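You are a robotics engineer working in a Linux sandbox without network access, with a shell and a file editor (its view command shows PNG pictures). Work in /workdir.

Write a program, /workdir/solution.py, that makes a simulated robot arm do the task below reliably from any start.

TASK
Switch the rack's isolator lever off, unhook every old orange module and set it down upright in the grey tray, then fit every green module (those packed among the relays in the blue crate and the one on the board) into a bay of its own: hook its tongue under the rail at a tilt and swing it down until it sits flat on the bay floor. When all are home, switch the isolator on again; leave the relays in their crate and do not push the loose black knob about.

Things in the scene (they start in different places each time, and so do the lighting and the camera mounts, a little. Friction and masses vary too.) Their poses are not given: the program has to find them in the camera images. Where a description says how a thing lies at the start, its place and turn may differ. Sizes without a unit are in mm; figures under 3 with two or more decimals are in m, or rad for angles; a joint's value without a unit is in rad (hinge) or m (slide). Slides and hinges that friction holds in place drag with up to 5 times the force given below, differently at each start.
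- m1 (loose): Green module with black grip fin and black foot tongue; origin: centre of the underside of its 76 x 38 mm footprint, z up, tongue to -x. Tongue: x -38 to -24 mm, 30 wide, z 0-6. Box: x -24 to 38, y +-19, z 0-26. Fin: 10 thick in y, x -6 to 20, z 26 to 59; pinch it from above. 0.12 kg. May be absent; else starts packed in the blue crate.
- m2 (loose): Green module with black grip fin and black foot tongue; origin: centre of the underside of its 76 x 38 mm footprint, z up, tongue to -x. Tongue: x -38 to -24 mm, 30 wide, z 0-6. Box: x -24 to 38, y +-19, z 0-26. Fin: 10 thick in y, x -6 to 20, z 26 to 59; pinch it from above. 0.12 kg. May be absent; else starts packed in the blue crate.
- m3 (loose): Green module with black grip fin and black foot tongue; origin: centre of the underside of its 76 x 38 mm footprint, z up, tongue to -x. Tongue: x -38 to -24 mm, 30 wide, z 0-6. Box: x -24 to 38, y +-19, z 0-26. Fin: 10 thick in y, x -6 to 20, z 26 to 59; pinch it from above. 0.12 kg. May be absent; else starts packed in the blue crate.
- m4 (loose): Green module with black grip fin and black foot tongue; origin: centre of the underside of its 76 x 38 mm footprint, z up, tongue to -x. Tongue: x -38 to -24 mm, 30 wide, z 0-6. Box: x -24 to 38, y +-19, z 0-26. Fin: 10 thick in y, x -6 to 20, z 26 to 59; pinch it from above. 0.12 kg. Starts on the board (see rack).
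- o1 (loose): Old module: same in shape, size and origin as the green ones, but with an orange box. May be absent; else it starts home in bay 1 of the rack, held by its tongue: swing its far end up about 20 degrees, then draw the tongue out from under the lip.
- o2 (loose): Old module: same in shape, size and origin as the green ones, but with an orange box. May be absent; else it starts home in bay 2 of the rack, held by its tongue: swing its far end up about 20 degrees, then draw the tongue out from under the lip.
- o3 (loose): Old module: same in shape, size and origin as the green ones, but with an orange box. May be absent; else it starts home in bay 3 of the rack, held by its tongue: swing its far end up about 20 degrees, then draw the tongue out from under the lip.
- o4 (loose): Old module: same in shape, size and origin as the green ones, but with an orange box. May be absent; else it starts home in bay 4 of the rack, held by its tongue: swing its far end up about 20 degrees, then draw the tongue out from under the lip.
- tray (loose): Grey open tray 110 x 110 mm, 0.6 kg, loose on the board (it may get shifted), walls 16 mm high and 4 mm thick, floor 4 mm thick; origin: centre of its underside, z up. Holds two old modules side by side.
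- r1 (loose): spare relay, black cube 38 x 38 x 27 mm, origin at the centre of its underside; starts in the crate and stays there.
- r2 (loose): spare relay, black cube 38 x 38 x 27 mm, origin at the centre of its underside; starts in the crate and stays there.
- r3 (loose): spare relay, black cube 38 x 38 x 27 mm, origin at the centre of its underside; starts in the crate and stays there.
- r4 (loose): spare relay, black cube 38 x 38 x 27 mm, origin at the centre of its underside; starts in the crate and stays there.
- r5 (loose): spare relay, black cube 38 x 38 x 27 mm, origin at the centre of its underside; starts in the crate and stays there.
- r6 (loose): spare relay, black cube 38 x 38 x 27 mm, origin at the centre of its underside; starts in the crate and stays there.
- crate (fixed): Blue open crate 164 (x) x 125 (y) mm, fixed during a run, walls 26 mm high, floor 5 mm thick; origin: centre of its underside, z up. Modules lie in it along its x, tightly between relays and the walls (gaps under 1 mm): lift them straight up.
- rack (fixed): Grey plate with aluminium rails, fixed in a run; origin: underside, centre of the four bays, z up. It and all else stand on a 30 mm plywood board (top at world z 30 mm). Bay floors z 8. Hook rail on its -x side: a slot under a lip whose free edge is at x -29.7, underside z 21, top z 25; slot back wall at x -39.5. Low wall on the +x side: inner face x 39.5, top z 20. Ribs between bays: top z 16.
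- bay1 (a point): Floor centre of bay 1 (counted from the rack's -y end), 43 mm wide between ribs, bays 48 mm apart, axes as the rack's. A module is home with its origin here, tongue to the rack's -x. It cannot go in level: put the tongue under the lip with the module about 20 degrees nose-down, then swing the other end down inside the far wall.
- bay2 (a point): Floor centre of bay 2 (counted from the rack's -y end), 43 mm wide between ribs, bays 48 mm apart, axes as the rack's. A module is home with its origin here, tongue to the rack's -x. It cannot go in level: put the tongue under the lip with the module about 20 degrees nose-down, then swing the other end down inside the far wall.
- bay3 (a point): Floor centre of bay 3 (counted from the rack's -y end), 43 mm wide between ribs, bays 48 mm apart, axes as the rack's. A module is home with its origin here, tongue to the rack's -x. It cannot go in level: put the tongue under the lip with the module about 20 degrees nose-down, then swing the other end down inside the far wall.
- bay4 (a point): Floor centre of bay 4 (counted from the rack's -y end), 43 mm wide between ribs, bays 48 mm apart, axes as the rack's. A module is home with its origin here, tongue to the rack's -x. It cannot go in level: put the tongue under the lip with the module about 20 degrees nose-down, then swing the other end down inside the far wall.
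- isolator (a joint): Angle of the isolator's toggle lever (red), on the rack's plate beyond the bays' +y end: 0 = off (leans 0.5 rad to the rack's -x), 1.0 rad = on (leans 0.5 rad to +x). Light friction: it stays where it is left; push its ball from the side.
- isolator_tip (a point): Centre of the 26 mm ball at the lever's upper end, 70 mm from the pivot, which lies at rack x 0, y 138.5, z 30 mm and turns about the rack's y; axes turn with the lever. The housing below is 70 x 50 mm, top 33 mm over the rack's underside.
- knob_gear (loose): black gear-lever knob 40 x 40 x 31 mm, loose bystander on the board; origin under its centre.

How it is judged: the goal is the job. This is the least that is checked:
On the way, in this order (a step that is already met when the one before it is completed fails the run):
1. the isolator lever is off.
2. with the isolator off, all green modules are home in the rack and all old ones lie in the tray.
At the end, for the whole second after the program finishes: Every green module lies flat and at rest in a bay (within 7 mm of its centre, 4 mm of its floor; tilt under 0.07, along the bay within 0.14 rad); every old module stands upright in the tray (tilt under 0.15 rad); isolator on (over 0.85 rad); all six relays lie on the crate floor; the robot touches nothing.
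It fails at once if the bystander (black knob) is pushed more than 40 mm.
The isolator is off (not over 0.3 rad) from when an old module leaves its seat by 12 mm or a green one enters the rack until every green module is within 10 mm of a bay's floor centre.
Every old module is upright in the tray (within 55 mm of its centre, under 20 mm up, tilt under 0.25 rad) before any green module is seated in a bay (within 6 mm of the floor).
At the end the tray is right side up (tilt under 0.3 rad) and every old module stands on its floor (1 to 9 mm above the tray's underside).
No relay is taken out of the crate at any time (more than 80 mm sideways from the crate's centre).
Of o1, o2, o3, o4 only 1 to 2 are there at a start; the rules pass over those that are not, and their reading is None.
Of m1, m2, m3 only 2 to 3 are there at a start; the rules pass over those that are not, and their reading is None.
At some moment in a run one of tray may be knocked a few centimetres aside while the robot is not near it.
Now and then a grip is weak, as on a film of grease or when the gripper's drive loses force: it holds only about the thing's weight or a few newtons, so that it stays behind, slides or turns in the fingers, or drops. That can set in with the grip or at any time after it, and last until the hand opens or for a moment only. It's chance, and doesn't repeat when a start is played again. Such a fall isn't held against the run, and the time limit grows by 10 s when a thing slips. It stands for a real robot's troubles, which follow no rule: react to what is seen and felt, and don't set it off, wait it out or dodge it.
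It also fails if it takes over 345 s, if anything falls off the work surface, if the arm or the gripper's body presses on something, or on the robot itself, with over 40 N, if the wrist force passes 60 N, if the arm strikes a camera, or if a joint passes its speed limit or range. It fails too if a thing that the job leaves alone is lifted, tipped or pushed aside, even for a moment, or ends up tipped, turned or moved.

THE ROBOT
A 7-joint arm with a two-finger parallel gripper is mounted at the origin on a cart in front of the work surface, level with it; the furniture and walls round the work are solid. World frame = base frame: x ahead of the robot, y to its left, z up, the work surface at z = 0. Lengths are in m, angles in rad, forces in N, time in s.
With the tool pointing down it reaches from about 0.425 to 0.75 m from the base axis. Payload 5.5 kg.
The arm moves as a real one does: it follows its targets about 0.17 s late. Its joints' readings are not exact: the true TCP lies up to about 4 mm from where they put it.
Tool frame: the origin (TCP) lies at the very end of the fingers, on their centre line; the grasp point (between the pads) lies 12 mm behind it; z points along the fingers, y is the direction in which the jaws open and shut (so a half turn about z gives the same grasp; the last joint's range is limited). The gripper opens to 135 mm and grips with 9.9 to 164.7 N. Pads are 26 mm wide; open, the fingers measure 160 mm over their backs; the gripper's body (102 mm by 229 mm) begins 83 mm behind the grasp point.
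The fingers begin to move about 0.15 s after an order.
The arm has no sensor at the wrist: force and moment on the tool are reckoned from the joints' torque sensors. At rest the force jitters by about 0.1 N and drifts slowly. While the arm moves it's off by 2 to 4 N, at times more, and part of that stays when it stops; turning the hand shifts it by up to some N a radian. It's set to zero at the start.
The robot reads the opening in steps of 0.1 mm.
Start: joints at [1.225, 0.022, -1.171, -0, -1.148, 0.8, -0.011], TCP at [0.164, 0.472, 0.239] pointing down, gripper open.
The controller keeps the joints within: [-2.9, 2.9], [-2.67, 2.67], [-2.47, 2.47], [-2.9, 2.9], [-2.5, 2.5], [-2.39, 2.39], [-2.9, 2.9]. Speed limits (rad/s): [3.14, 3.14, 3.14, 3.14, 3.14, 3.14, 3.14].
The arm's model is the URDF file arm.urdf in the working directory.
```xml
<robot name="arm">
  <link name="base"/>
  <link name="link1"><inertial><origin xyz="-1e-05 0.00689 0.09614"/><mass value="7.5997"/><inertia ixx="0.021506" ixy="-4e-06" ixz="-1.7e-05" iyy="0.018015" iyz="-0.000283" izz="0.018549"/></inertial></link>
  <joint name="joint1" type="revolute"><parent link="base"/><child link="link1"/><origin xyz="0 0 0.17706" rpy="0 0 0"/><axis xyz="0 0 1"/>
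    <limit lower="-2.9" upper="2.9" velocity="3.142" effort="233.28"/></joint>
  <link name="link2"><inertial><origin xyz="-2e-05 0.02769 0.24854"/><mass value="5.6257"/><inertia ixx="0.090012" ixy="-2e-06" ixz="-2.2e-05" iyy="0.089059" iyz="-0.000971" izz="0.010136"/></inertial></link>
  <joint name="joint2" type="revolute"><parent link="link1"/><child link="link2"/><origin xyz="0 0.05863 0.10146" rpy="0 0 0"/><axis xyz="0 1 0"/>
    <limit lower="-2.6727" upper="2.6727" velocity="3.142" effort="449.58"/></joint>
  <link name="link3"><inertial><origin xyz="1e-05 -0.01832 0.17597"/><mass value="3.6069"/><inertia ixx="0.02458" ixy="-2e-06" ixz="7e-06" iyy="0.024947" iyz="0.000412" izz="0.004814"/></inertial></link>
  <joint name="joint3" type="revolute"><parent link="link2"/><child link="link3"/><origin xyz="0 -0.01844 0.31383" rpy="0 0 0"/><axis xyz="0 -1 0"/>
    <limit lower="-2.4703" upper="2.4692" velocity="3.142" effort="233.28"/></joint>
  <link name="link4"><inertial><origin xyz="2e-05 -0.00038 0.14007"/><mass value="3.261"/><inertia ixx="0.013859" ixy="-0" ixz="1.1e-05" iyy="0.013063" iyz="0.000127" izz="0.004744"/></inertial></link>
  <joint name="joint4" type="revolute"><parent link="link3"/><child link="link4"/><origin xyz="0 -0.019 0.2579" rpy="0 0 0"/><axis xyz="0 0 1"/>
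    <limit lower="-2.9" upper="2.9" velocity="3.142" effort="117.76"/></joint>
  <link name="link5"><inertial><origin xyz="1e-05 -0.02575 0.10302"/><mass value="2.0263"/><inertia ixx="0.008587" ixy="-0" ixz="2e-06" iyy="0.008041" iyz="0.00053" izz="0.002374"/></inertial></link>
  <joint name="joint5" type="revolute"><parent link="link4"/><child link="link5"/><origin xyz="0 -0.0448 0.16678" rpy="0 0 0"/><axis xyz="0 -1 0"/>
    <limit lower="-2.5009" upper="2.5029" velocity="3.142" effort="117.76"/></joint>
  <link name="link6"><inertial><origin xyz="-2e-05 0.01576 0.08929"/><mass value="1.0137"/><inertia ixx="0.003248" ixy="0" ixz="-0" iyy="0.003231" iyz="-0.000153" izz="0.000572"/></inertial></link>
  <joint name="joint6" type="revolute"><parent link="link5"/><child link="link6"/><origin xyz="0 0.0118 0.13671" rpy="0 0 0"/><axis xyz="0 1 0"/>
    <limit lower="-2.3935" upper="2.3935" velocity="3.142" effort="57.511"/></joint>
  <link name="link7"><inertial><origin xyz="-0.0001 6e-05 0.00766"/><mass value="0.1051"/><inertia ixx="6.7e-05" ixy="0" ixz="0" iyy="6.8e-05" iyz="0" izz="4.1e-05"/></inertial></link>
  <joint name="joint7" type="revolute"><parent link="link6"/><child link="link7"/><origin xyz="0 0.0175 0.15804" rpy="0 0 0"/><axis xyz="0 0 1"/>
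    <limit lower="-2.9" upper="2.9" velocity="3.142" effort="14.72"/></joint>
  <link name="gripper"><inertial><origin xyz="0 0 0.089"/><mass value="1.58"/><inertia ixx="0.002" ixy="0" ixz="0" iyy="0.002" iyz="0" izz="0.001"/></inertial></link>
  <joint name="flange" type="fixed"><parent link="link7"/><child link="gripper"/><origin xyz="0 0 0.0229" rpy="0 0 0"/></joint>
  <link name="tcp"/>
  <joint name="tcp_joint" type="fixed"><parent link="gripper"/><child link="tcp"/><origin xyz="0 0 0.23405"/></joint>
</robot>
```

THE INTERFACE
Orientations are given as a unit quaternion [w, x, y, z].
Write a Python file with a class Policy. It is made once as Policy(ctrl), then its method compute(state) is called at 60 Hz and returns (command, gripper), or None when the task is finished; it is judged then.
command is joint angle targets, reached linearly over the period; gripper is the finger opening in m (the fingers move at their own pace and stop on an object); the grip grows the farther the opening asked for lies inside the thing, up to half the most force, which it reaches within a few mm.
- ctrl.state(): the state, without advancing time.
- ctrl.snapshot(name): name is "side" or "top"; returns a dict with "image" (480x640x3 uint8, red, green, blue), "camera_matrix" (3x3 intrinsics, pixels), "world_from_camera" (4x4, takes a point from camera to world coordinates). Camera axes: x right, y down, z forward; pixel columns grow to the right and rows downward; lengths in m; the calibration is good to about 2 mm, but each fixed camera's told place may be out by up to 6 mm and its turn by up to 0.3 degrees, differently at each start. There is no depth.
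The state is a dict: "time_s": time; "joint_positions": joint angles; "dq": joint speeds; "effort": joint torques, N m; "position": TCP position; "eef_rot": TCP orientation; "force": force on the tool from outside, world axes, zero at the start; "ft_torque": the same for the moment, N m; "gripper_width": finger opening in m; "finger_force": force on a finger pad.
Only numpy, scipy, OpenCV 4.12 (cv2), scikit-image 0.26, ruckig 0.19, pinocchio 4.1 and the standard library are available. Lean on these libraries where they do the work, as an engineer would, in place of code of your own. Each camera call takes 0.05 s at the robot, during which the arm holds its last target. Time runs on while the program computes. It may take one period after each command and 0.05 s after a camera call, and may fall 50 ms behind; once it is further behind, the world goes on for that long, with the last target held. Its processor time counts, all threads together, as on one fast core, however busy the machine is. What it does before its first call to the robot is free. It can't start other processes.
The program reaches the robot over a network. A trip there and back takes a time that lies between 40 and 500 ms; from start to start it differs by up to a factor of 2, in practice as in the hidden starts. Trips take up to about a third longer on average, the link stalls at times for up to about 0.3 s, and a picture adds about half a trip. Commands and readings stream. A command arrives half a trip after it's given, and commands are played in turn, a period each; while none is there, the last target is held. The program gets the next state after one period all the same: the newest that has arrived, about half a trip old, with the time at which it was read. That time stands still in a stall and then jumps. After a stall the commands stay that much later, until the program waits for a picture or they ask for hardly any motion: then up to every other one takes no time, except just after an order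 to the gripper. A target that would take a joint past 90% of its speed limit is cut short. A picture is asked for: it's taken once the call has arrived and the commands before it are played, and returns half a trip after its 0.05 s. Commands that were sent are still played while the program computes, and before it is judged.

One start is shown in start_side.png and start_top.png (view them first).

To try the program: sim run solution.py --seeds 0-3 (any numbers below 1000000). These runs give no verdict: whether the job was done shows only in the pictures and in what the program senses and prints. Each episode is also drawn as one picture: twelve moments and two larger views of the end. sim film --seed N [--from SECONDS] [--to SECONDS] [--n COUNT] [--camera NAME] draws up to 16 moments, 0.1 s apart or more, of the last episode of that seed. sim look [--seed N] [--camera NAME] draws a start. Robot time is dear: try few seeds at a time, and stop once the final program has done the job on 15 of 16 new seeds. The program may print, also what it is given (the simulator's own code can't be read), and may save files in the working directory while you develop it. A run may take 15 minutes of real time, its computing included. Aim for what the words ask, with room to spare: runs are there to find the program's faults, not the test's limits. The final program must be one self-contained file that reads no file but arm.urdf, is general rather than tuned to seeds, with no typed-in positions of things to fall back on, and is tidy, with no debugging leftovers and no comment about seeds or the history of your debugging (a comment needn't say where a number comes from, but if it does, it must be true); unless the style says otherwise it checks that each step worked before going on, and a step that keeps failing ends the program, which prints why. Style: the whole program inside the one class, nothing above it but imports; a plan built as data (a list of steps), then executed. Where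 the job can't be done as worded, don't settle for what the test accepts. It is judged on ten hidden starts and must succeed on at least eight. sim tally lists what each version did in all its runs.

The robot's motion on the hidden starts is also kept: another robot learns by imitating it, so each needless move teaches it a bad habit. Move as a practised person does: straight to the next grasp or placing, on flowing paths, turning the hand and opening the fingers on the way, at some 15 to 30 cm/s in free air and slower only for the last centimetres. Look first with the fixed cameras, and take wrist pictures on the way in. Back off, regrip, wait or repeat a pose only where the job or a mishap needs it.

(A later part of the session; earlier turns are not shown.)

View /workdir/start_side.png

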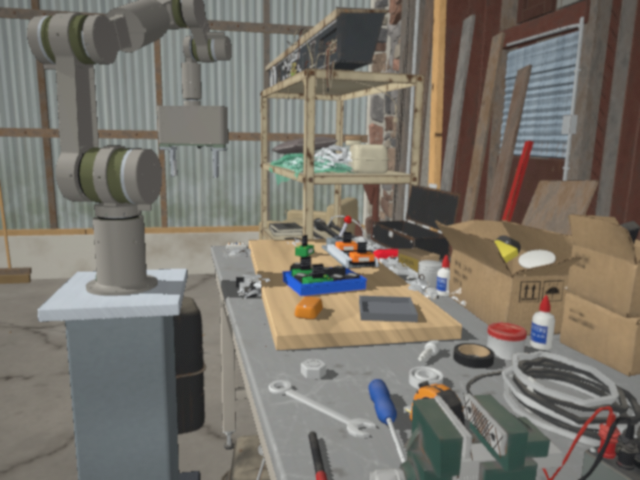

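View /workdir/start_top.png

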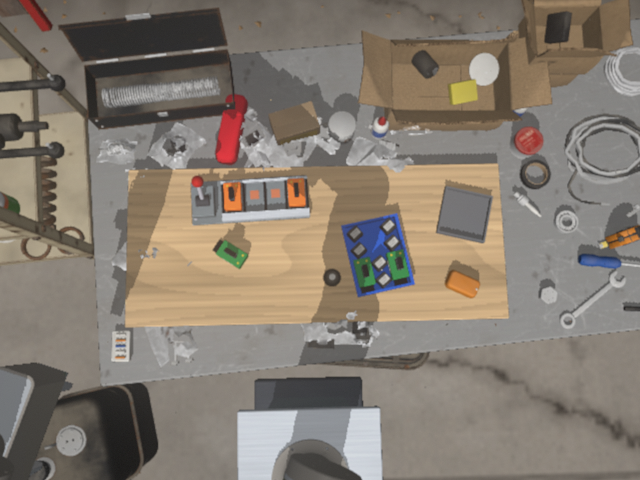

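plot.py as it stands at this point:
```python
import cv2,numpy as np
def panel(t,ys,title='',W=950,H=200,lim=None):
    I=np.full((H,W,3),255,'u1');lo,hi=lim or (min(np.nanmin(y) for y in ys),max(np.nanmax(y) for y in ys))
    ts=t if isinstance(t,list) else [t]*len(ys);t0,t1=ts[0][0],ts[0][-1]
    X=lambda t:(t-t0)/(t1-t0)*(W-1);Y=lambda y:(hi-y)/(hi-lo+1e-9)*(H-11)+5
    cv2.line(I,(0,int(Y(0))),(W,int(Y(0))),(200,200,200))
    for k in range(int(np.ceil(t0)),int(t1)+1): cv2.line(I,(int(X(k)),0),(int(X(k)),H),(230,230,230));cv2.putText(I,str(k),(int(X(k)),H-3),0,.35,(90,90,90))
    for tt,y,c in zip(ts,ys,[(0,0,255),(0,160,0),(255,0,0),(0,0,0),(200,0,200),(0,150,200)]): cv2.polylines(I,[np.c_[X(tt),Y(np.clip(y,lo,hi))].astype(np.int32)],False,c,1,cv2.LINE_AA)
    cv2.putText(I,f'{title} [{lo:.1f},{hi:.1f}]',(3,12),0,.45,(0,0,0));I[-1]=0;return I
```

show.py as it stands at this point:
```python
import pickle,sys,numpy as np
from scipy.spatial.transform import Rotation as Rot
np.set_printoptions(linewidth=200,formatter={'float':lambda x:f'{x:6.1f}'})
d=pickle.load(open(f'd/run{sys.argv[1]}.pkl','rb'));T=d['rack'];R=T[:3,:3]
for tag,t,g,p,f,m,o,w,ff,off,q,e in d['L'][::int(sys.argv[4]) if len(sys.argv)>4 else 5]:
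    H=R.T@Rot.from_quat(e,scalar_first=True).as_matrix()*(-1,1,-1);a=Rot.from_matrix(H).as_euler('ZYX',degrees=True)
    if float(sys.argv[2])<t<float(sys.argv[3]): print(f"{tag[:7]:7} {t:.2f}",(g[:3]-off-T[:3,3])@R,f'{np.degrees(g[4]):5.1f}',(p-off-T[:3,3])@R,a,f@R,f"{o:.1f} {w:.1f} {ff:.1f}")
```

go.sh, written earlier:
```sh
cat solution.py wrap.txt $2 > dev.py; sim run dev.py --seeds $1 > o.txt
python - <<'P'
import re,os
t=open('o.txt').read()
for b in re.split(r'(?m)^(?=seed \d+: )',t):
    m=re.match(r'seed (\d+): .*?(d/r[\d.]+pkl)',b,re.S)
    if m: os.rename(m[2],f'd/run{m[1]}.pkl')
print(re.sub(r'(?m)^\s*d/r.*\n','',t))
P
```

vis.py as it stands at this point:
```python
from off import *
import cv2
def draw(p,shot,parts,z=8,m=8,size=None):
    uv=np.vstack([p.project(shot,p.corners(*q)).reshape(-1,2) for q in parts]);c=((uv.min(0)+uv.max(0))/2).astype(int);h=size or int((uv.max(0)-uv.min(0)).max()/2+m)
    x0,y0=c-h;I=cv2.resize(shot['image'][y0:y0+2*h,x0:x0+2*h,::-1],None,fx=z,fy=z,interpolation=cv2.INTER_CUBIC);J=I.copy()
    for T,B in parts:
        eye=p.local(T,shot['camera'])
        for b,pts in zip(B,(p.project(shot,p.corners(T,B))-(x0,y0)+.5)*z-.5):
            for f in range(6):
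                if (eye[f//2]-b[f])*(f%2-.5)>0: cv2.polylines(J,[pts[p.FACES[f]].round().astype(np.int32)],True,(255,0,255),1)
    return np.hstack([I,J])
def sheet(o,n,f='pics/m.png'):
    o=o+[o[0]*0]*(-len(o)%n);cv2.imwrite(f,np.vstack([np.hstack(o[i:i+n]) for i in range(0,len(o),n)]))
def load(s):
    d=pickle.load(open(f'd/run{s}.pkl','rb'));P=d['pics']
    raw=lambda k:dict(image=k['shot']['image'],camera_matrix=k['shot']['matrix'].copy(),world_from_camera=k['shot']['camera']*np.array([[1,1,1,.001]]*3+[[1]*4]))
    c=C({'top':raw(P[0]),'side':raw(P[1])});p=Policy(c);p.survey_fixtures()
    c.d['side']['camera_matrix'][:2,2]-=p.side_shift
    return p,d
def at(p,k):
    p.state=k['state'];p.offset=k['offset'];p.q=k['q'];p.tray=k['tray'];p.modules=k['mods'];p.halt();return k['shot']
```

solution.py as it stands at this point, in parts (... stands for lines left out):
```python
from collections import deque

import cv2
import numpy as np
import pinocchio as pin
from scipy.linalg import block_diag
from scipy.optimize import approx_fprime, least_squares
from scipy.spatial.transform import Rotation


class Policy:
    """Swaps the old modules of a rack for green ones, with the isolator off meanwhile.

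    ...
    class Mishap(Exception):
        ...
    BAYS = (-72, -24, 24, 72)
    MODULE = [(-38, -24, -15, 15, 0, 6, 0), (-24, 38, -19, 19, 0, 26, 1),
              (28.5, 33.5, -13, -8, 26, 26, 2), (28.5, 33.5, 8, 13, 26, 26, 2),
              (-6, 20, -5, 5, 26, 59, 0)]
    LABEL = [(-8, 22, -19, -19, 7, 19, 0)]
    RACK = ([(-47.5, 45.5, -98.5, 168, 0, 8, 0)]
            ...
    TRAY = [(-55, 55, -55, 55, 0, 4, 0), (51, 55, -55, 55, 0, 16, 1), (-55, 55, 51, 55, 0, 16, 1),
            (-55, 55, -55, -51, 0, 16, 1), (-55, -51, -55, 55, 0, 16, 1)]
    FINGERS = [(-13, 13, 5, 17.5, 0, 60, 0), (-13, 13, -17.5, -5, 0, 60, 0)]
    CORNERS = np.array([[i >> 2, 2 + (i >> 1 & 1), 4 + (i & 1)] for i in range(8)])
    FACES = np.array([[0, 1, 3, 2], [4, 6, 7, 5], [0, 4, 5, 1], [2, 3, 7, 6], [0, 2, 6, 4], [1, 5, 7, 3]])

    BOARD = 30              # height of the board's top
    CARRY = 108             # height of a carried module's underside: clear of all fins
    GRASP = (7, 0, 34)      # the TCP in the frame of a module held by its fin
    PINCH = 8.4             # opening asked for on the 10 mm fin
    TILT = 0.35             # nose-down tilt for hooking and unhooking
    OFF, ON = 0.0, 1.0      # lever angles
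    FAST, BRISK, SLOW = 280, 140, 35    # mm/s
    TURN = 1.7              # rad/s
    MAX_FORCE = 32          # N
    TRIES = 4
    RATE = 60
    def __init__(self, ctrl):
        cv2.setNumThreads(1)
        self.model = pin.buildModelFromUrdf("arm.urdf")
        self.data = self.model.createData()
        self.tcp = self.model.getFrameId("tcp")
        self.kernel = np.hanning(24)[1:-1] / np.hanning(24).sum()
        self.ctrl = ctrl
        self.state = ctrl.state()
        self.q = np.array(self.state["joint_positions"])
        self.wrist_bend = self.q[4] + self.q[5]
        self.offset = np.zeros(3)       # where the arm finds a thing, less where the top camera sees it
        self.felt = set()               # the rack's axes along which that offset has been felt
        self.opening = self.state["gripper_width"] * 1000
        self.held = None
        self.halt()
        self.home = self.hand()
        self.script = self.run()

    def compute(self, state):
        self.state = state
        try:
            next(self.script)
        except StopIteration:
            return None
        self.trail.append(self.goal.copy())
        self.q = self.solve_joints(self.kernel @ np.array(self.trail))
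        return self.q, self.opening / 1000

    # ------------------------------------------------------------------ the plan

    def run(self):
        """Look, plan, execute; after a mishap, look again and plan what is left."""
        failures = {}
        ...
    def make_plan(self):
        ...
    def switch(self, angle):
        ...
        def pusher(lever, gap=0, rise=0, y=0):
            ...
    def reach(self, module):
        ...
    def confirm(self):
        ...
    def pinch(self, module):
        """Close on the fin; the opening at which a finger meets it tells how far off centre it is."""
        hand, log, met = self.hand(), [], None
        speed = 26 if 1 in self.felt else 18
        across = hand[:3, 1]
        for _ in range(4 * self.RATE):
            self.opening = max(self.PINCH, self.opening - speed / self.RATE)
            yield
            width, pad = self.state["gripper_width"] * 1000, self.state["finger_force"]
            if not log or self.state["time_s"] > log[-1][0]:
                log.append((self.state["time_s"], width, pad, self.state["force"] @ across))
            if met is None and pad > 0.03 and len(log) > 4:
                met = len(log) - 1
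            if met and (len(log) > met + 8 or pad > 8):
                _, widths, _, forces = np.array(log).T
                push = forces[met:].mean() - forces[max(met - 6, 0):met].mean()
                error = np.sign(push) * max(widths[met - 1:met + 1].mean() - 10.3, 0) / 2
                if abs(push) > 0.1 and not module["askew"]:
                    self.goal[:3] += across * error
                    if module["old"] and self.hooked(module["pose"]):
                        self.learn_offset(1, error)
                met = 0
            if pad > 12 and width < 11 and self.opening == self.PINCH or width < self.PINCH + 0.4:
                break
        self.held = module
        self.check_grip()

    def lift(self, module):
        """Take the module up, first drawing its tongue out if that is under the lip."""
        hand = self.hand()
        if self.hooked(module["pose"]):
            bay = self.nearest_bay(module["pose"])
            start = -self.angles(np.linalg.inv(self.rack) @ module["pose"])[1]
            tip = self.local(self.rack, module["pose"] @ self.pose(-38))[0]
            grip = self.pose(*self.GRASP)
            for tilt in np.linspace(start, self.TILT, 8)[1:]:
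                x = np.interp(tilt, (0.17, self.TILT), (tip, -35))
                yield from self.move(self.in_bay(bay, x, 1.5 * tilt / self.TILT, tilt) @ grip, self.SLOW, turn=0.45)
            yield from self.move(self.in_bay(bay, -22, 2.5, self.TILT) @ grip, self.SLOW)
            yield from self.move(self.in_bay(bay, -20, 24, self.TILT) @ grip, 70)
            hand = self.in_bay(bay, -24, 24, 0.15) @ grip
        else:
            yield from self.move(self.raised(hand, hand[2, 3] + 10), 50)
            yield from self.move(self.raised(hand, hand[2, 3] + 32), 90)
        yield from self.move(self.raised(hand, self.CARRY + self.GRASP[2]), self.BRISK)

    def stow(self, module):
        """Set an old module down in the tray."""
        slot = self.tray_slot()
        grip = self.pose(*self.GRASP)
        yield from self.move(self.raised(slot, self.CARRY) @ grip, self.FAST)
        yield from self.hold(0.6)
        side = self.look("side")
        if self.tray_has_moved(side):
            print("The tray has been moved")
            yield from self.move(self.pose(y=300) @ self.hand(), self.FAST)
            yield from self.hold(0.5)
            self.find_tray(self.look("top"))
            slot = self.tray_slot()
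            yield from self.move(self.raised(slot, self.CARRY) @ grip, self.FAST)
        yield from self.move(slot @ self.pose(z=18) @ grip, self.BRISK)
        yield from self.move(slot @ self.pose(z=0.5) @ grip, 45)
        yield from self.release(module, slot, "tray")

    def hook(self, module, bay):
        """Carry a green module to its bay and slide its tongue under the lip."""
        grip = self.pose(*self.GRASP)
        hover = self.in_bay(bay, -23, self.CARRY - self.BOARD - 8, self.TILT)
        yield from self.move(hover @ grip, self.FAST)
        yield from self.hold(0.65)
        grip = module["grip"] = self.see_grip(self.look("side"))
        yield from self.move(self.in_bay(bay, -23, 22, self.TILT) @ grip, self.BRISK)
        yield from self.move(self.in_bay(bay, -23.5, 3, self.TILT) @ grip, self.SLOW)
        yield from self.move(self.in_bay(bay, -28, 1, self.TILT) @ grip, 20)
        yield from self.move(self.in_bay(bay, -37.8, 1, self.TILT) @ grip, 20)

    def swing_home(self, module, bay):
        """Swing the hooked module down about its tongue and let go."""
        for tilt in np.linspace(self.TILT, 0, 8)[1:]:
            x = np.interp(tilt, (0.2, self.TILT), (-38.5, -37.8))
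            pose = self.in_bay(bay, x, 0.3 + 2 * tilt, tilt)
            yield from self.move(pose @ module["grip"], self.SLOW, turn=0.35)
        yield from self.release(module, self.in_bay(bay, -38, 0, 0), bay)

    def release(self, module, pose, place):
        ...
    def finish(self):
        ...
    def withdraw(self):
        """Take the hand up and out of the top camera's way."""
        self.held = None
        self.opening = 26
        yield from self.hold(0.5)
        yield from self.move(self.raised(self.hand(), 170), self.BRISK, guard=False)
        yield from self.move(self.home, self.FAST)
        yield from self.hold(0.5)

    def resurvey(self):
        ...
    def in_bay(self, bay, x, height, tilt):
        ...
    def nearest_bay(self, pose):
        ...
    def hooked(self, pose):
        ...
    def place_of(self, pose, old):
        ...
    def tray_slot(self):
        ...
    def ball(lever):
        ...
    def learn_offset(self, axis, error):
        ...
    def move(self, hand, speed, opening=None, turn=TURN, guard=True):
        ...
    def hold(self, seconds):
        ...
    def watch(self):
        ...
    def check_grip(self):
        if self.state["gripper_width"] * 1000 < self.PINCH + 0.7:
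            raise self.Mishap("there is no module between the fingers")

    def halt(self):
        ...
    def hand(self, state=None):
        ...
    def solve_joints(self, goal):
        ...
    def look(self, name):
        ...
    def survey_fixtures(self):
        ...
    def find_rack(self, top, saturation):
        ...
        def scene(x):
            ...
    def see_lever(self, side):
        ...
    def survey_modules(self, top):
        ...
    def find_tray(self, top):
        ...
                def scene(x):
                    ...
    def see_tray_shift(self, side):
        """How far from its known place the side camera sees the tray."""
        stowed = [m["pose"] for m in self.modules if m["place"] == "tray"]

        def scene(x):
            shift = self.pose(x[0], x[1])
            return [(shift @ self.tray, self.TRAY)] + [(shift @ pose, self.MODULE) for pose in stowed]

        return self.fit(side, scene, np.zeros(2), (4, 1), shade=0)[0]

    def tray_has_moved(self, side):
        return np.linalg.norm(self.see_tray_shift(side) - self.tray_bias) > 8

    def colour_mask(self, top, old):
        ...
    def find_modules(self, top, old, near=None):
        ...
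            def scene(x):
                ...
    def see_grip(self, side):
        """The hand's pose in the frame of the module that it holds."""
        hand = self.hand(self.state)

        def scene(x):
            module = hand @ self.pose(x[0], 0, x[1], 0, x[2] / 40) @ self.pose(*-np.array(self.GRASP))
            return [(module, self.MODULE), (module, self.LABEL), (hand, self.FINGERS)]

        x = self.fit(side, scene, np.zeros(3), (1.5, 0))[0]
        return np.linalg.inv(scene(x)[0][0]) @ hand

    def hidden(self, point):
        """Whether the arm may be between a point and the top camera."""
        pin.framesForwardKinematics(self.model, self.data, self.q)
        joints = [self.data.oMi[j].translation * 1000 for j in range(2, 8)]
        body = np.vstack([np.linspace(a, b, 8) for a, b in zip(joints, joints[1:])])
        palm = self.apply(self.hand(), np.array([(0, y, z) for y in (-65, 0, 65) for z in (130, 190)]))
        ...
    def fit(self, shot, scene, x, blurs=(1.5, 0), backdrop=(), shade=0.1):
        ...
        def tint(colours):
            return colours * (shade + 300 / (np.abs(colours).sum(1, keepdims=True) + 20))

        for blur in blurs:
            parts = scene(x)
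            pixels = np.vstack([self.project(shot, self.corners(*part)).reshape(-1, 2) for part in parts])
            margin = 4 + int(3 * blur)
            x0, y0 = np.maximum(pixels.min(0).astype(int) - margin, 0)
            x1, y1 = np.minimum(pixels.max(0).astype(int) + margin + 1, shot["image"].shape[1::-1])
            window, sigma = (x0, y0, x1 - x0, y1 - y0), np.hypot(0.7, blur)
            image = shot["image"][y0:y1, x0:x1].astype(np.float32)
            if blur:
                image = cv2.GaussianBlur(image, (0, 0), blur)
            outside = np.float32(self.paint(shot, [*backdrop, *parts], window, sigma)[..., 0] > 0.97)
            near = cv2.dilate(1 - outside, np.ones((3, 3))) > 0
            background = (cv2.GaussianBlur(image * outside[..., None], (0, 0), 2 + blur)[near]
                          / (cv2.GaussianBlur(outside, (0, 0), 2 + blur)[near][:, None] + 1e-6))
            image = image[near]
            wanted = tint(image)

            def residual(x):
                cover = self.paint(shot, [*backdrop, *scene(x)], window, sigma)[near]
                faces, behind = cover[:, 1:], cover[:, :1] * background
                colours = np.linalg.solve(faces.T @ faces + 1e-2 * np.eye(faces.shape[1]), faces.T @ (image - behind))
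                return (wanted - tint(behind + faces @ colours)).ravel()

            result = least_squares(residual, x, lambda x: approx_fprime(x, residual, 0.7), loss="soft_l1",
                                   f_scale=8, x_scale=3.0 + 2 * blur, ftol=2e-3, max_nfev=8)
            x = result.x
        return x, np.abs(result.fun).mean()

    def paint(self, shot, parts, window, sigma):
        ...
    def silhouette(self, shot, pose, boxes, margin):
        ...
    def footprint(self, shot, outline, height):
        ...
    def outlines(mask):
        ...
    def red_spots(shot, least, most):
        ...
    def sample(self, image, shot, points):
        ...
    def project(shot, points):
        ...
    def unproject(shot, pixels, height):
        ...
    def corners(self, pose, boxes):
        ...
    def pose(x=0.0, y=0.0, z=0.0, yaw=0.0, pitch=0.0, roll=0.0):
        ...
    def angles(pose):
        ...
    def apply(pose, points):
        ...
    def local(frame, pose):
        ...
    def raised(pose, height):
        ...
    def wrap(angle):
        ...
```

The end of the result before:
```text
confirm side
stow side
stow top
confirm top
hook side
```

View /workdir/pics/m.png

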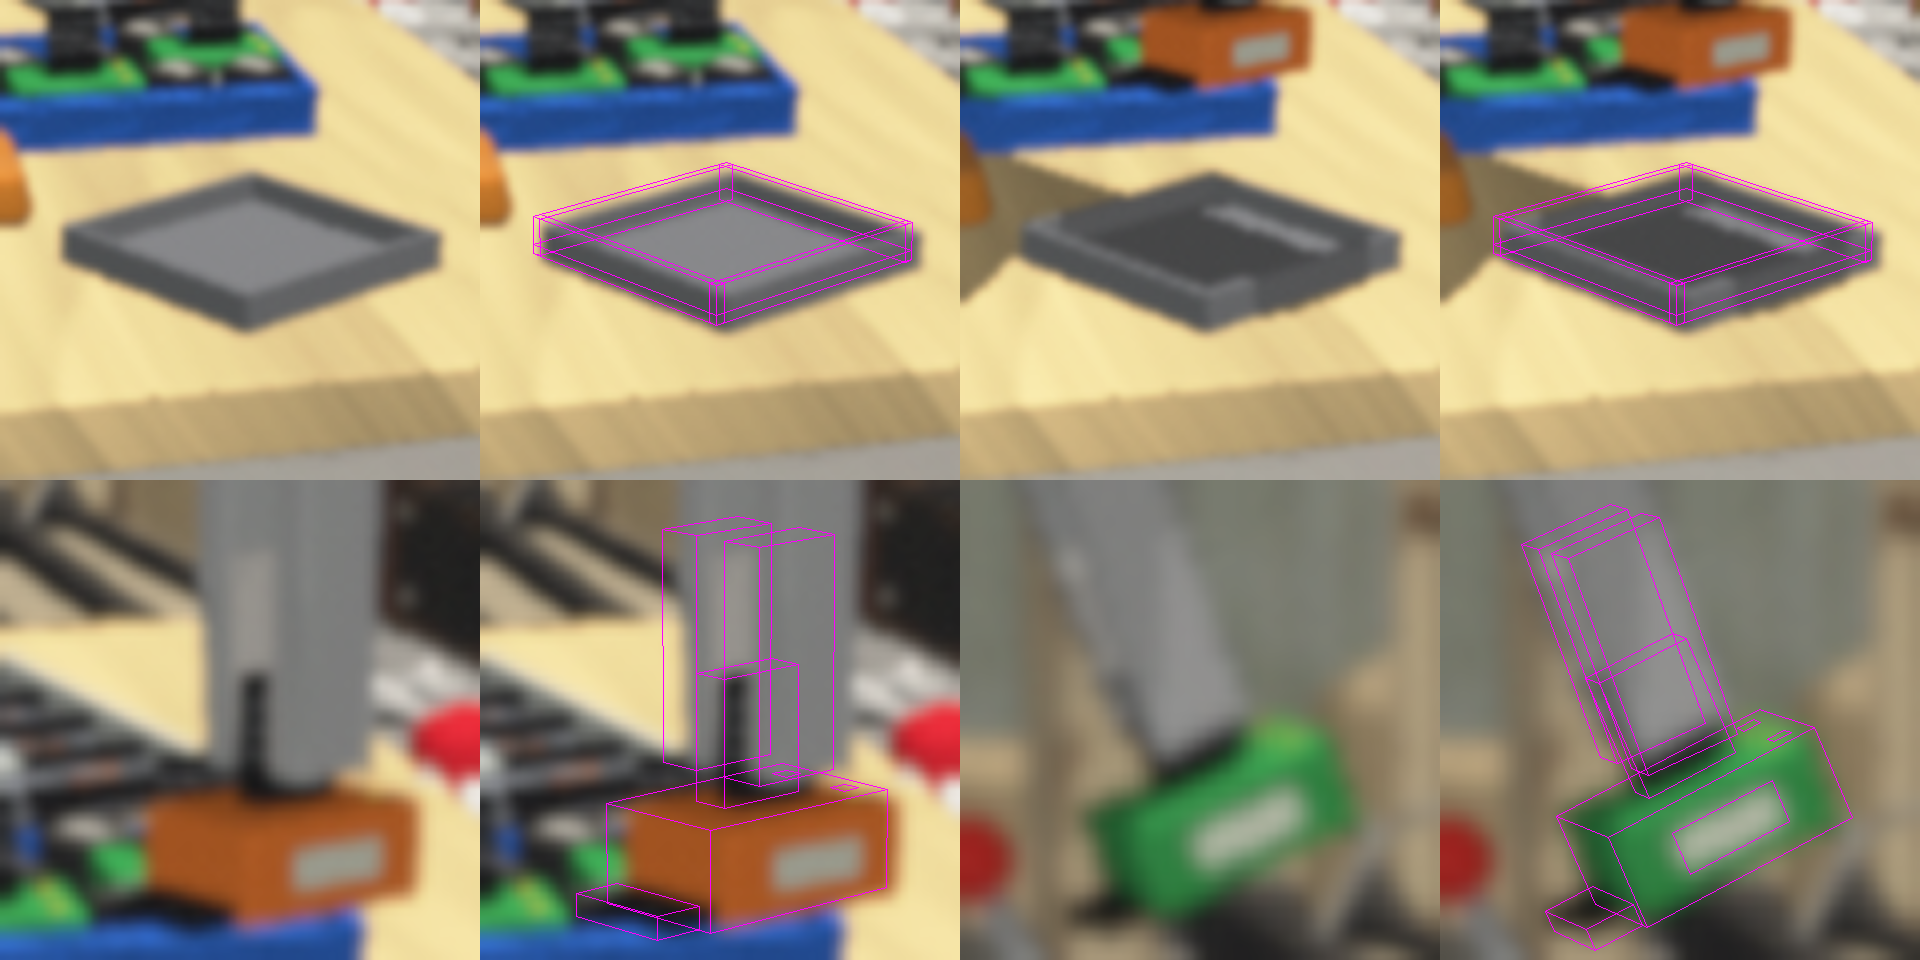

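```bash
cd /workdir; cat > ed.py <<'E'
s=open('/workdir/solution.py').read()
def R(a,b,n=1):
    global s
    assert s.count(a)==n,(s.count(a),a)
    s=s.replace(a,b)
def B(start,end,new):
    global s
    assert s.count(start)==1,start
    i=s.index(start);j=s.index(end,i+1);s=s[:i]+new+s[j:]
def W(): open('/workdir/solution.py','w').write(s)
E
python - <<'E'
from ed import *
B("            result = least_squares","    def paint",'''            for _ in range(6):      # Gauss-Newton, reweighted against outliers
                misfit, slopes = residual(x), approx_fprime(x, residual, 0.8 + blur / 2)
                weighted = slopes.T / np.hypot(1, misfit / 12)
                step = np.linalg.lstsq(weighted @ slopes, weighted @ misfit)[0]
                x = x - step * min(1.3, (3 + 2 * blur) / max(np.abs(step).max(), 1e-6))
                if np.abs(step).max() < 0.15 + blur / 5:
                    break
        return x, np.abs(misfit).mean()

''')
R("approx_fprime, least_squares","approx_fprime")
R("shift = self.pose(x[0], x[1])","shift = self.pose(x[0], 3 * x[1])")
R("(4, 1), shade=0)[0]","(4, 1), shade=0)[0] * (1, 3)")
R('''        self.q = self.solve_joints(self.kernel @ np.array(self.trail))
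        return self.q, self.opening / 1000
''','''        q = self.solve_joints(self.kernel @ np.array(self.trail))
        # A reversing joint sticks until its servo has wound up; a fading nudge bridges that.
        self.heading = np.clip(self.heading + (q - self.q) / 3e-4, -1, 1)
        nudge = self.heading - self.wound
        self.wound += nudge / (self.WIND_UP * self.RATE)
        self.q = q
        return q + self.STICTION * nudge, self.opening / 1000
''')
R("    TRIES = 4\n","    STICTION = np.array([3.4, 4.8, 4.7, 4.7, 3.2, 5.6, 2.3]) / 1000     # rad, measured\n    WIND_UP = 0.25          # s, measured\n    TRIES = 4\n")
R("        self.wrist_bend =","        self.heading, self.wound = np.zeros(7), np.zeros(7)\n        self.wrist_bend =")
R("PINCH = 8.4 ","PINCH = 9.2 ")
R("if pad > 12 and width < 11 and self.opening == self.PINCH or width < self.PINCH + 0.4:","if pad > 12 and width < 11 and self.opening == self.PINCH or width < self.PINCH + 0.25:")
R("< self.PINCH + 0.7:","< self.PINCH + 0.35:")
R('''            for tilt in np.linspace(start, self.TILT, 8)[1:]:
                x = np.interp(tilt, (0.17, self.TILT), (tip, -35))
                yield from self.move(self.in_bay(bay, x, 1.5 * tilt / self.TILT, tilt) @ grip, self.SLOW, turn=0.45)
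''','''            yield from self.move(self.in_bay(bay, tip, 1.5, start) @ grip, 10)
            for tilt in np.linspace(start, self.TILT, 8)[1:]:
                x = np.interp(tilt, (0.17, self.TILT), (tip, -35))
                yield from self.move(self.in_bay(bay, x, 2, tilt) @ grip, self.SLOW, turn=0.22 + tilt - start)
''')
R('''        yield from self.move(self.in_bay(bay, -23.5, 3, self.TILT) @ grip, self.SLOW)
        yield from self.move(self.in_bay(bay, -28, 1, self.TILT) @ grip, 20)
        yield from self.move(self.in_bay(bay, -37.8, 1, self.TILT) @ grip, 20)
''','''        yield from self.move(self.in_bay(bay, -23.5, 5, self.TILT) @ grip, self.SLOW)
        yield from self.move(self.in_bay(bay, -28, 2, self.TILT) @ grip, 20)
        yield from self.move(self.in_bay(bay, -37.5, 1.7, self.TILT) @ grip, 20)
''')
R('''            x = np.interp(tilt, (0.2, self.TILT), (-38.5, -37.8))
            pose = self.in_bay(bay, x, 0.3 + 2 * tilt, tilt)
            yield from self.move(pose @ module["grip"], self.SLOW, turn=0.35)''','''            x = np.interp(tilt, (0.2, self.TILT), (-38.5, -37.5))
            pose = self.in_bay(bay, x, np.interp(tilt, (0, 0.1), (0.8, 1.7)), tilt)
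            yield from self.move(pose @ module["grip"], self.SLOW, turn=0.27)''')
R('''(1.5, 0))[0]
        return np.linalg.inv(scene(x)''','''(1.5, 0))[0]
        if abs(x[2]) < 3.2:
            x = np.r_[self.fit(side, lambda x: scene(np.r_[x, 0]), x[:2], (0,))[0], 0]
        return np.linalg.inv(scene(x)''')
R('''        yield from self.hold(0.5)
        yield from self.move(self.raised(self.hand(), 170), self.BRISK, guard=False)''','''        yield from self.move(self.pose(z=3) @ self.hand(), 5, guard=False)
        yield from self.move(self.raised(self.hand(), 170), self.BRISK, guard=False)''')
W()
E
bash go.sh 0-1
```

```text
seed 0: ran (73.84 s, 0.63 s of it while the program computed)
  peaks (forces smoothed over 0.04 s; joint_speed as a share of its limit): {'wrist_N': 28.77, 'joint_speed': 0.45}
  printed:
      tray shift [-2.6 -6. ]
      offset axis 0: -5.4
      offset axis 1: -2.3
      tray shift [-3.8 -8.4]
      19.0 place True tray [0.2 1.6 3. ] [ 3.13 -0.    0.  ]
      22.7 grip [-0.4  0.   3. ] 0.0
      29.1 place False 3 [-1.3  1.8  1.3] [ 0.01 -0.02  0.03]
      33.1 grip [ 2.7  0.  -0. ] 0.0
      39.3 place False 2 [0.8 1.9 1.6] [ 0.   -0.02  0.05]
    41.4 s, hook: there is no module between the fingers
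      45.8 place True tray [ 2.1 -1.8  3. ] [-3.14  0.    0.  ]
      45.8 place False None [ -62.  -228.1   -5. ] [ 0.27 -0.    0.  ]
      45.8 place False None [   2.1 -169.4   -5. ] [ 0.28 -0.    0.  ]
      45.8 place False 2 [0.8 2.1 1.6] [ 0.   -0.02  0.05]
      45.8 place False 3 [-1.2  2.3  1.8] [-0.   -0.02  0.05]
      53.2 grip [ 1.2 -0.  -3.1] 0.0
      59.5 place False 1 [-0.3  1.8  1.6] [ 0.   -0.02  0.05]
      63.3 grip [ 0.4 -0.  -0.9] -0.0
      69.1 place False 0 [-0.2  3.2  2.7] [-0.01 -0.02  0.1 ]
      offset axis 0: 0.5
    Done: the green modules are home, the old ones in the tray, the isolator is on
seed 1: ran (54.03 s, 0.43 s of it while the program computed)
  peaks (forces smoothed over 0.04 s; joint_speed as a share of its limit): {'wrist_N': 19.7, 'joint_speed': 0.67}
  printed:
      tray shift [-2.8  3.2]
      offset axis 0: 1.1
      offset axis 1: -9.1
      tray shift [  1.5 -11.2]
    The tray has been moved
      20.7 place True tray [-1.3  0.1  3. ] [-1.57  0.    0.  ]
      24.1 grip [-1.1  0.   0.2] 0.092
      30.5 place False 3 [-1.1  1.4  1.6] [ 0.01 -0.02  0.05]
      34.2 grip [ 1.1 -0.  -0.9] 0.0
      40.5 place False 2 [-1.4  2.5  2.1] [-0.01 -0.02  0.07]
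      44.0 grip [ 0.4 -0.  -0.9] 0.0
      49.6 place False 0 [-1.3  0.3  2.3] [-0.   -0.04  0.04]
      offset axis 0: 4.1
    Done: the green modules are home, the old ones in the tray, the isolator is on
seed 0 drawn, picture: /workdir/pics/film_29_0.png
seed 1 drawn, picture: /workdir/pics/film_29_1.png
2 run
```

View /workdir/pics/film_29_0.png

```bash
cd /workdir; cat > pl.py <<'E'
import pickle,sys,numpy as np,cv2
from plot import panel
rows=[]
for s in sys.argv[1:]:
    d=pickle.load(open(f'd/run{s}.pkl','rb'));L=d['L'];R=d['rack'][:3,:3];t=np.array([l[1] for l in L]);F=np.array([l[4] for l in L])@R;ff=np.array([l[8] for l in L])
    I=panel(t,[*F.T,ff],f'seed {s} Fx r, Fy g, Fz b, pad k',W=1900,H=max(240,900//len(sys.argv[1:])),lim=(-30,40));last=None;k=0
    for l in L:
        if l[0]!=last: last=l[0];k+=1;cv2.putText(I,last[:4],(int((l[1]-t[0])/(t[-1]-t[0])*1900),25+k%2*11),0,.35,(120,0,120))
    rows.append(I)
cv2.imwrite('pics/m.png',np.vstack(rows))
E
python pl.py 0 1; python show.py 0 39.5 41.6 3
```

View /workdir/pics/m.png

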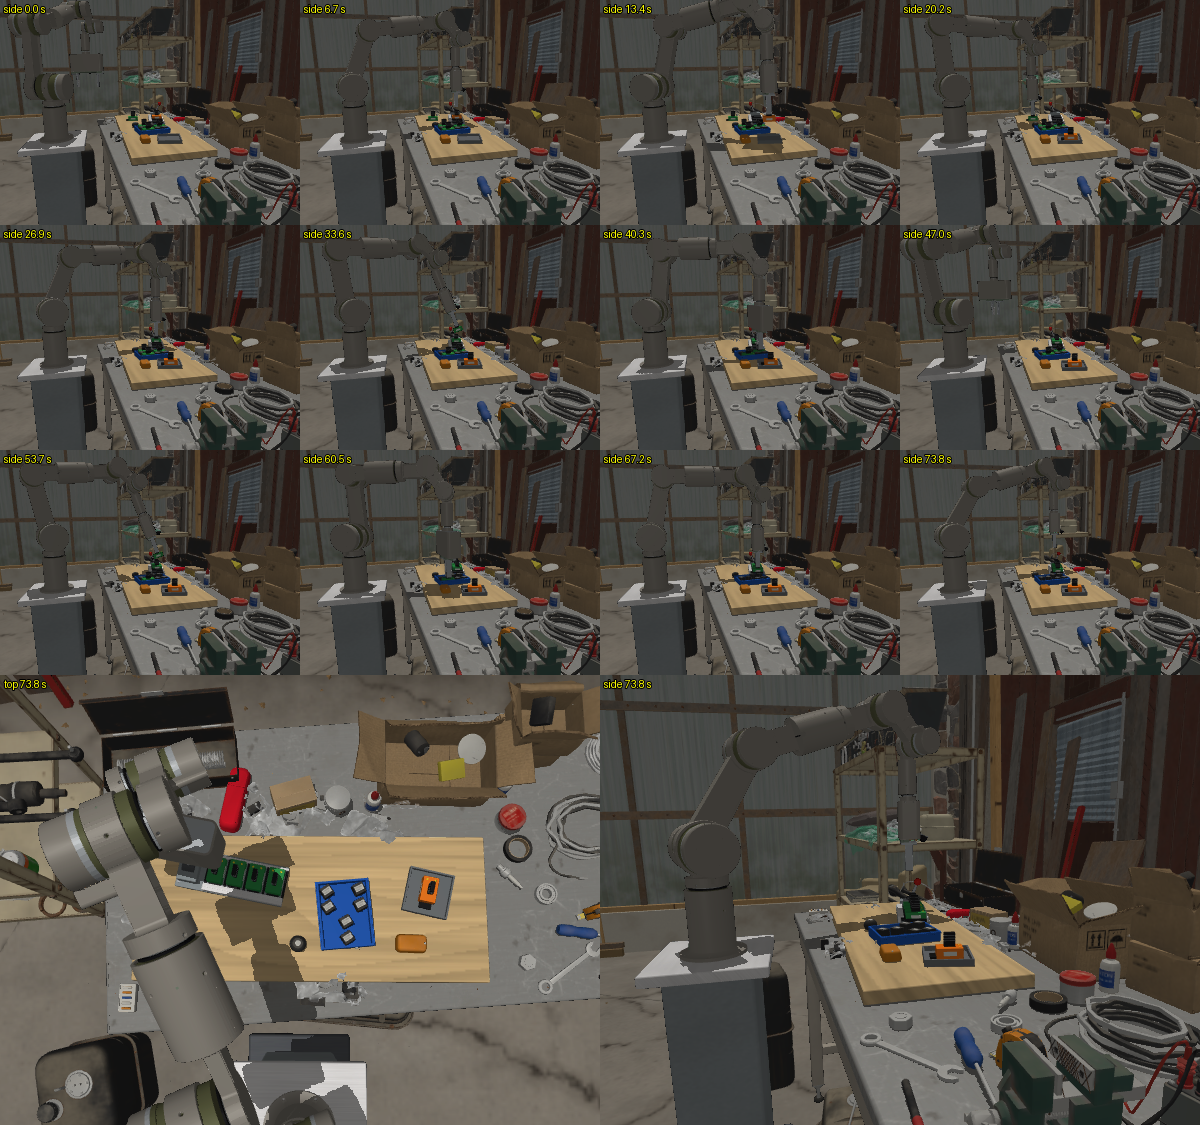

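```text
pinch   39.56 [   8.5 -239.4   37.0]   0.0 [   8.4 -239.2   36.8] [  16.3    0.0    0.0] [   2.7   -0.7    0.6] 18.6 26.0 0.0
pinch   39.60 [   8.5 -239.4   37.0]   0.0 [   8.5 -239.2   36.8] [  16.3    0.0    0.0] [   2.6   -0.7    0.7] 17.3 26.0 0.0
pinch   39.65 [   8.5 -239.4   37.0]   0.0 [   8.5 -239.2   36.8] [  16.3    0.0    0.0] [   2.5   -0.7    0.8] 16.0 26.0 0.0
pinch   39.66 [   8.5 -239.4   37.0]   0.0 [   8.4 -239.2   36.8] [  16.3    0.0    0.0] [   2.6   -0.7    0.8] 14.7 26.0 0.0
pinch   39.71 [   8.5 -239.4   37.0]   0.0 [   8.5 -239.2   36.8] [  16.3    0.0    0.0] [   2.6   -0.7    0.8] 13.4 25.7 0.0
pinch   39.78 [   8.5 -239.4   37.0]   0.0 [   8.5 -239.2   36.8] [  16.3    0.0    0.0] [   2.6   -0.7    0.8] 12.1 24.3 0.0
pinch   39.83 [   8.5 -239.4   37.0]   0.0 [   8.4 -239.2   36.8] [  16.3    0.0    0.0] [   2.7   -0.7    0.8] 10.8 23.5 0.0
pinch   39.90 [   8.5 -239.4   37.0]   0.0 [   8.4 -239.2   36.8] [  16.3    0.0    0.0] [   2.6   -0.6    0.8] 9.5 22.1 0.0
pinch   39.92 [   8.5 -239.4   37.0]   0.0 [   8.4 -239.2   36.8] [  16.3    0.0    0.0] [   2.6   -0.6    0.9] 9.2 21.4 0.0
pinch   39.98 [   8.5 -239.4   37.0]   0.0 [   8.5 -239.2   36.8] [  16.3    0.0    0.0] [   2.6   -0.7    0.8] 9.2 20.3 0.0
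pinch   40.06 [   8.5 -239.4   37.0]   0.0 [   8.5 -239.2   36.8] [  16.3    0.0    0.0] [   2.6   -0.7    0.8] 9.2 18.1 0.0
pinch   40.06 [   8.5 -239.4   37.0]   0.0 [   8.5 -239.2   36.8] [  16.3    0.0    0.0] [   2.6   -0.7    0.8] 9.2 18.1 0.0
pinch   40.11 [   8.5 -239.4   37.0]   0.0 [   8.5 -239.2   36.8] [  16.3    0.0    0.0] [   2.6   -0.6    0.8] 9.2 16.8 0.0
pinch   40.21 [   8.5 -239.4   37.0]   0.0 [   8.4 -239.2   36.8] [  16.3    0.0    0.0] [   2.6   -0.7    0.7] 9.2 14.2 0.0
pinch   40.26 [   8.5 -239.4   37.0]   0.0 [   8.5 -239.2   36.8] [  16.3    0.0    0.0] [   2.6   -0.7    0.8] 9.2 12.9 0.0
pinch   40.30 [   8.5 -239.4   37.0]   0.0 [   8.4 -239.2   36.8] [  16.3    0.0    0.0] [   2.5   -0.3    0.8] 9.2 11.8 0.2
pinch   40.35 [   8.5 -239.4   37.0]   0.0 [   8.4 -239.1   36.8] [  16.3    0.0    0.0] [   2.0    2.2    3.5] 9.2 10.5 1.5
lift    40.41 [   8.5 -239.4   37.0]   0.0 [   8.5 -239.1   36.8] [  16.3    0.0    0.0] [   2.3    5.6    0.9] 9.2 9.9 27.9
lift    40.46 [   8.5 -239.3   37.1]   0.0 [   8.5 -239.1   36.8] [  16.3    0.0    0.0] [   2.6    5.8    1.3] 9.2 9.9 29.5
lift    40.47 [   8.5 -239.2   37.6]   0.0 [   8.5 -239.1   36.8] [  16.3    0.0    0.0] [   2.8    5.9    1.4] 9.2 9.9 29.5
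lift    40.52 [   8.4 -238.9   38.6]   0.0 [   8.4 -239.1   36.8] [  16.3    0.0    0.0] [   2.6    5.7    1.2] 9.2 9.9 29.5
lift    40.60 [   8.3 -238.6   40.3]   0.0 [   8.4 -239.1   36.8] [  16.3    0.0    0.0] [   1.9    4.9    1.1] 9.2 10.0 11.4
lift    40.64 [   8.2 -238.4   42.6]   0.0 [   8.4 -239.1   36.8] [  16.3    0.0    0.0] [   2.1    4.1    1.0] 9.2 10.0 9.0
lift    40.70 [   8.2 -238.4   45.4]   0.0 [   8.4 -239.1   36.8] [  16.3    0.0    0.0] [   2.2    3.7    1.0] 9.2 10.0 8.6
lift    40.74 [   8.2 -238.3   48.7]   0.0 [   8.4 -239.1   36.8] [  16.3    0.0    0.0] [   2.2    3.7    1.0] 9.2 10.0 8.6
lift    40.79 [   8.2 -238.3   52.4]   0.0 [   8.4 -239.1   36.8] [  16.3    0.0    0.0] [   2.2    3.8    1.0] 9.2 10.0 8.6
lift    40.86 [   8.2 -238.3   56.6]   0.0 [   8.4 -239.1   36.8] [  16.3    0.0    0.0] [   2.1    3.8    1.0] 9.2 10.0 8.6
lift    40.89 [   8.2 -238.3   61.1]   0.0 [   8.4 -239.1   36.8] [  16.3    0.0    0.0] [   2.1    3.8    1.0] 9.2 10.0 8.6
lift    40.94 [   8.2 -238.3   66.0]   0.0 [   8.4 -239.1   36.8] [  16.3    0.0    0.0] [   2.1    3.8    1.0] 9.2 10.0 8.6
lift    41.00 [   8.2 -238.3   71.5]   0.0 [   8.5 -239.1   37.4] [  16.3    0.0    0.0] [   3.1    1.8   -1.5] 9.2 10.0 8.6
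lift    41.06 [   8.2 -238.3   77.8]   0.0 [   8.1 -238.9   39.8] [  16.3    0.0    0.0] [   2.8   -0.9   -2.3] 9.2 10.0 8.6
lift    41.10 [   8.2 -238.3   84.6]   0.0 [   7.9 -238.7   42.1] [  16.3    0.0    0.0] [   3.5   -1.9   -2.3] 9.2 10.0 8.6
hook    41.15 [   8.2 -238.3   91.7]  -0.0 [   8.0 -238.6   45.3] [  16.3    0.0    0.0] [   4.2   -2.3   -2.8] 9.2 10.0 8.6
hook    41.17 [   8.2 -237.6   98.5]  -0.1 [   8.0 -238.5   47.1] [  16.3    0.0    0.0] [   5.1   -1.9   -3.7] 9.2 10.0 8.6
hook    41.25 [   8.2 -235.0  104.5]  -0.3 [   8.2 -238.3   52.8] [  16.3   -0.0    0.0] [   3.8   -2.6   -2.6] 9.2 9.9 8.6
hook    41.30 [   8.2 -229.2  109.1]  -0.9 [   8.3 -238.2   56.9] [  16.3   -0.0    0.0] [   4.2   -3.0   -2.6] 9.2 9.9 8.6
hook    41.35 [   8.2 -219.9  112.0]  -1.7 [   8.3 -238.0   61.5] [  16.3   -0.0    0.0] [   4.6   -1.0   -3.1] 9.2 9.6 0.0
withdra 41.38 [   8.1 -207.8  113.7]  -2.9 [   8.4 -238.0   64.8] [  16.3   -0.0    0.0] [   3.5   -2.5   -2.1] 26.0 9.4 0.0
withdra 41.45 [   8.1 -195.4  114.7]  -4.0 [   8.5 -237.9   72.0] [  16.3   -0.1    0.0] [   4.2   -1.6   -1.9] 26.0 9.2 0.0
withdra 41.50 [   8.1 -185.0  115.4]  -5.0 [   8.5 -237.9   78.0] [  16.3   -0.0    0.0] [   2.4   -1.3   -2.7] 26.0 9.2 0.0
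withdra 41.55 [   8.0 -178.0  116.0]  -5.6 [   8.5 -237.8   84.4] [  16.3   -0.1    0.0] [   2.7   -1.1   -1.1] 26.0 9.2 0.0
```

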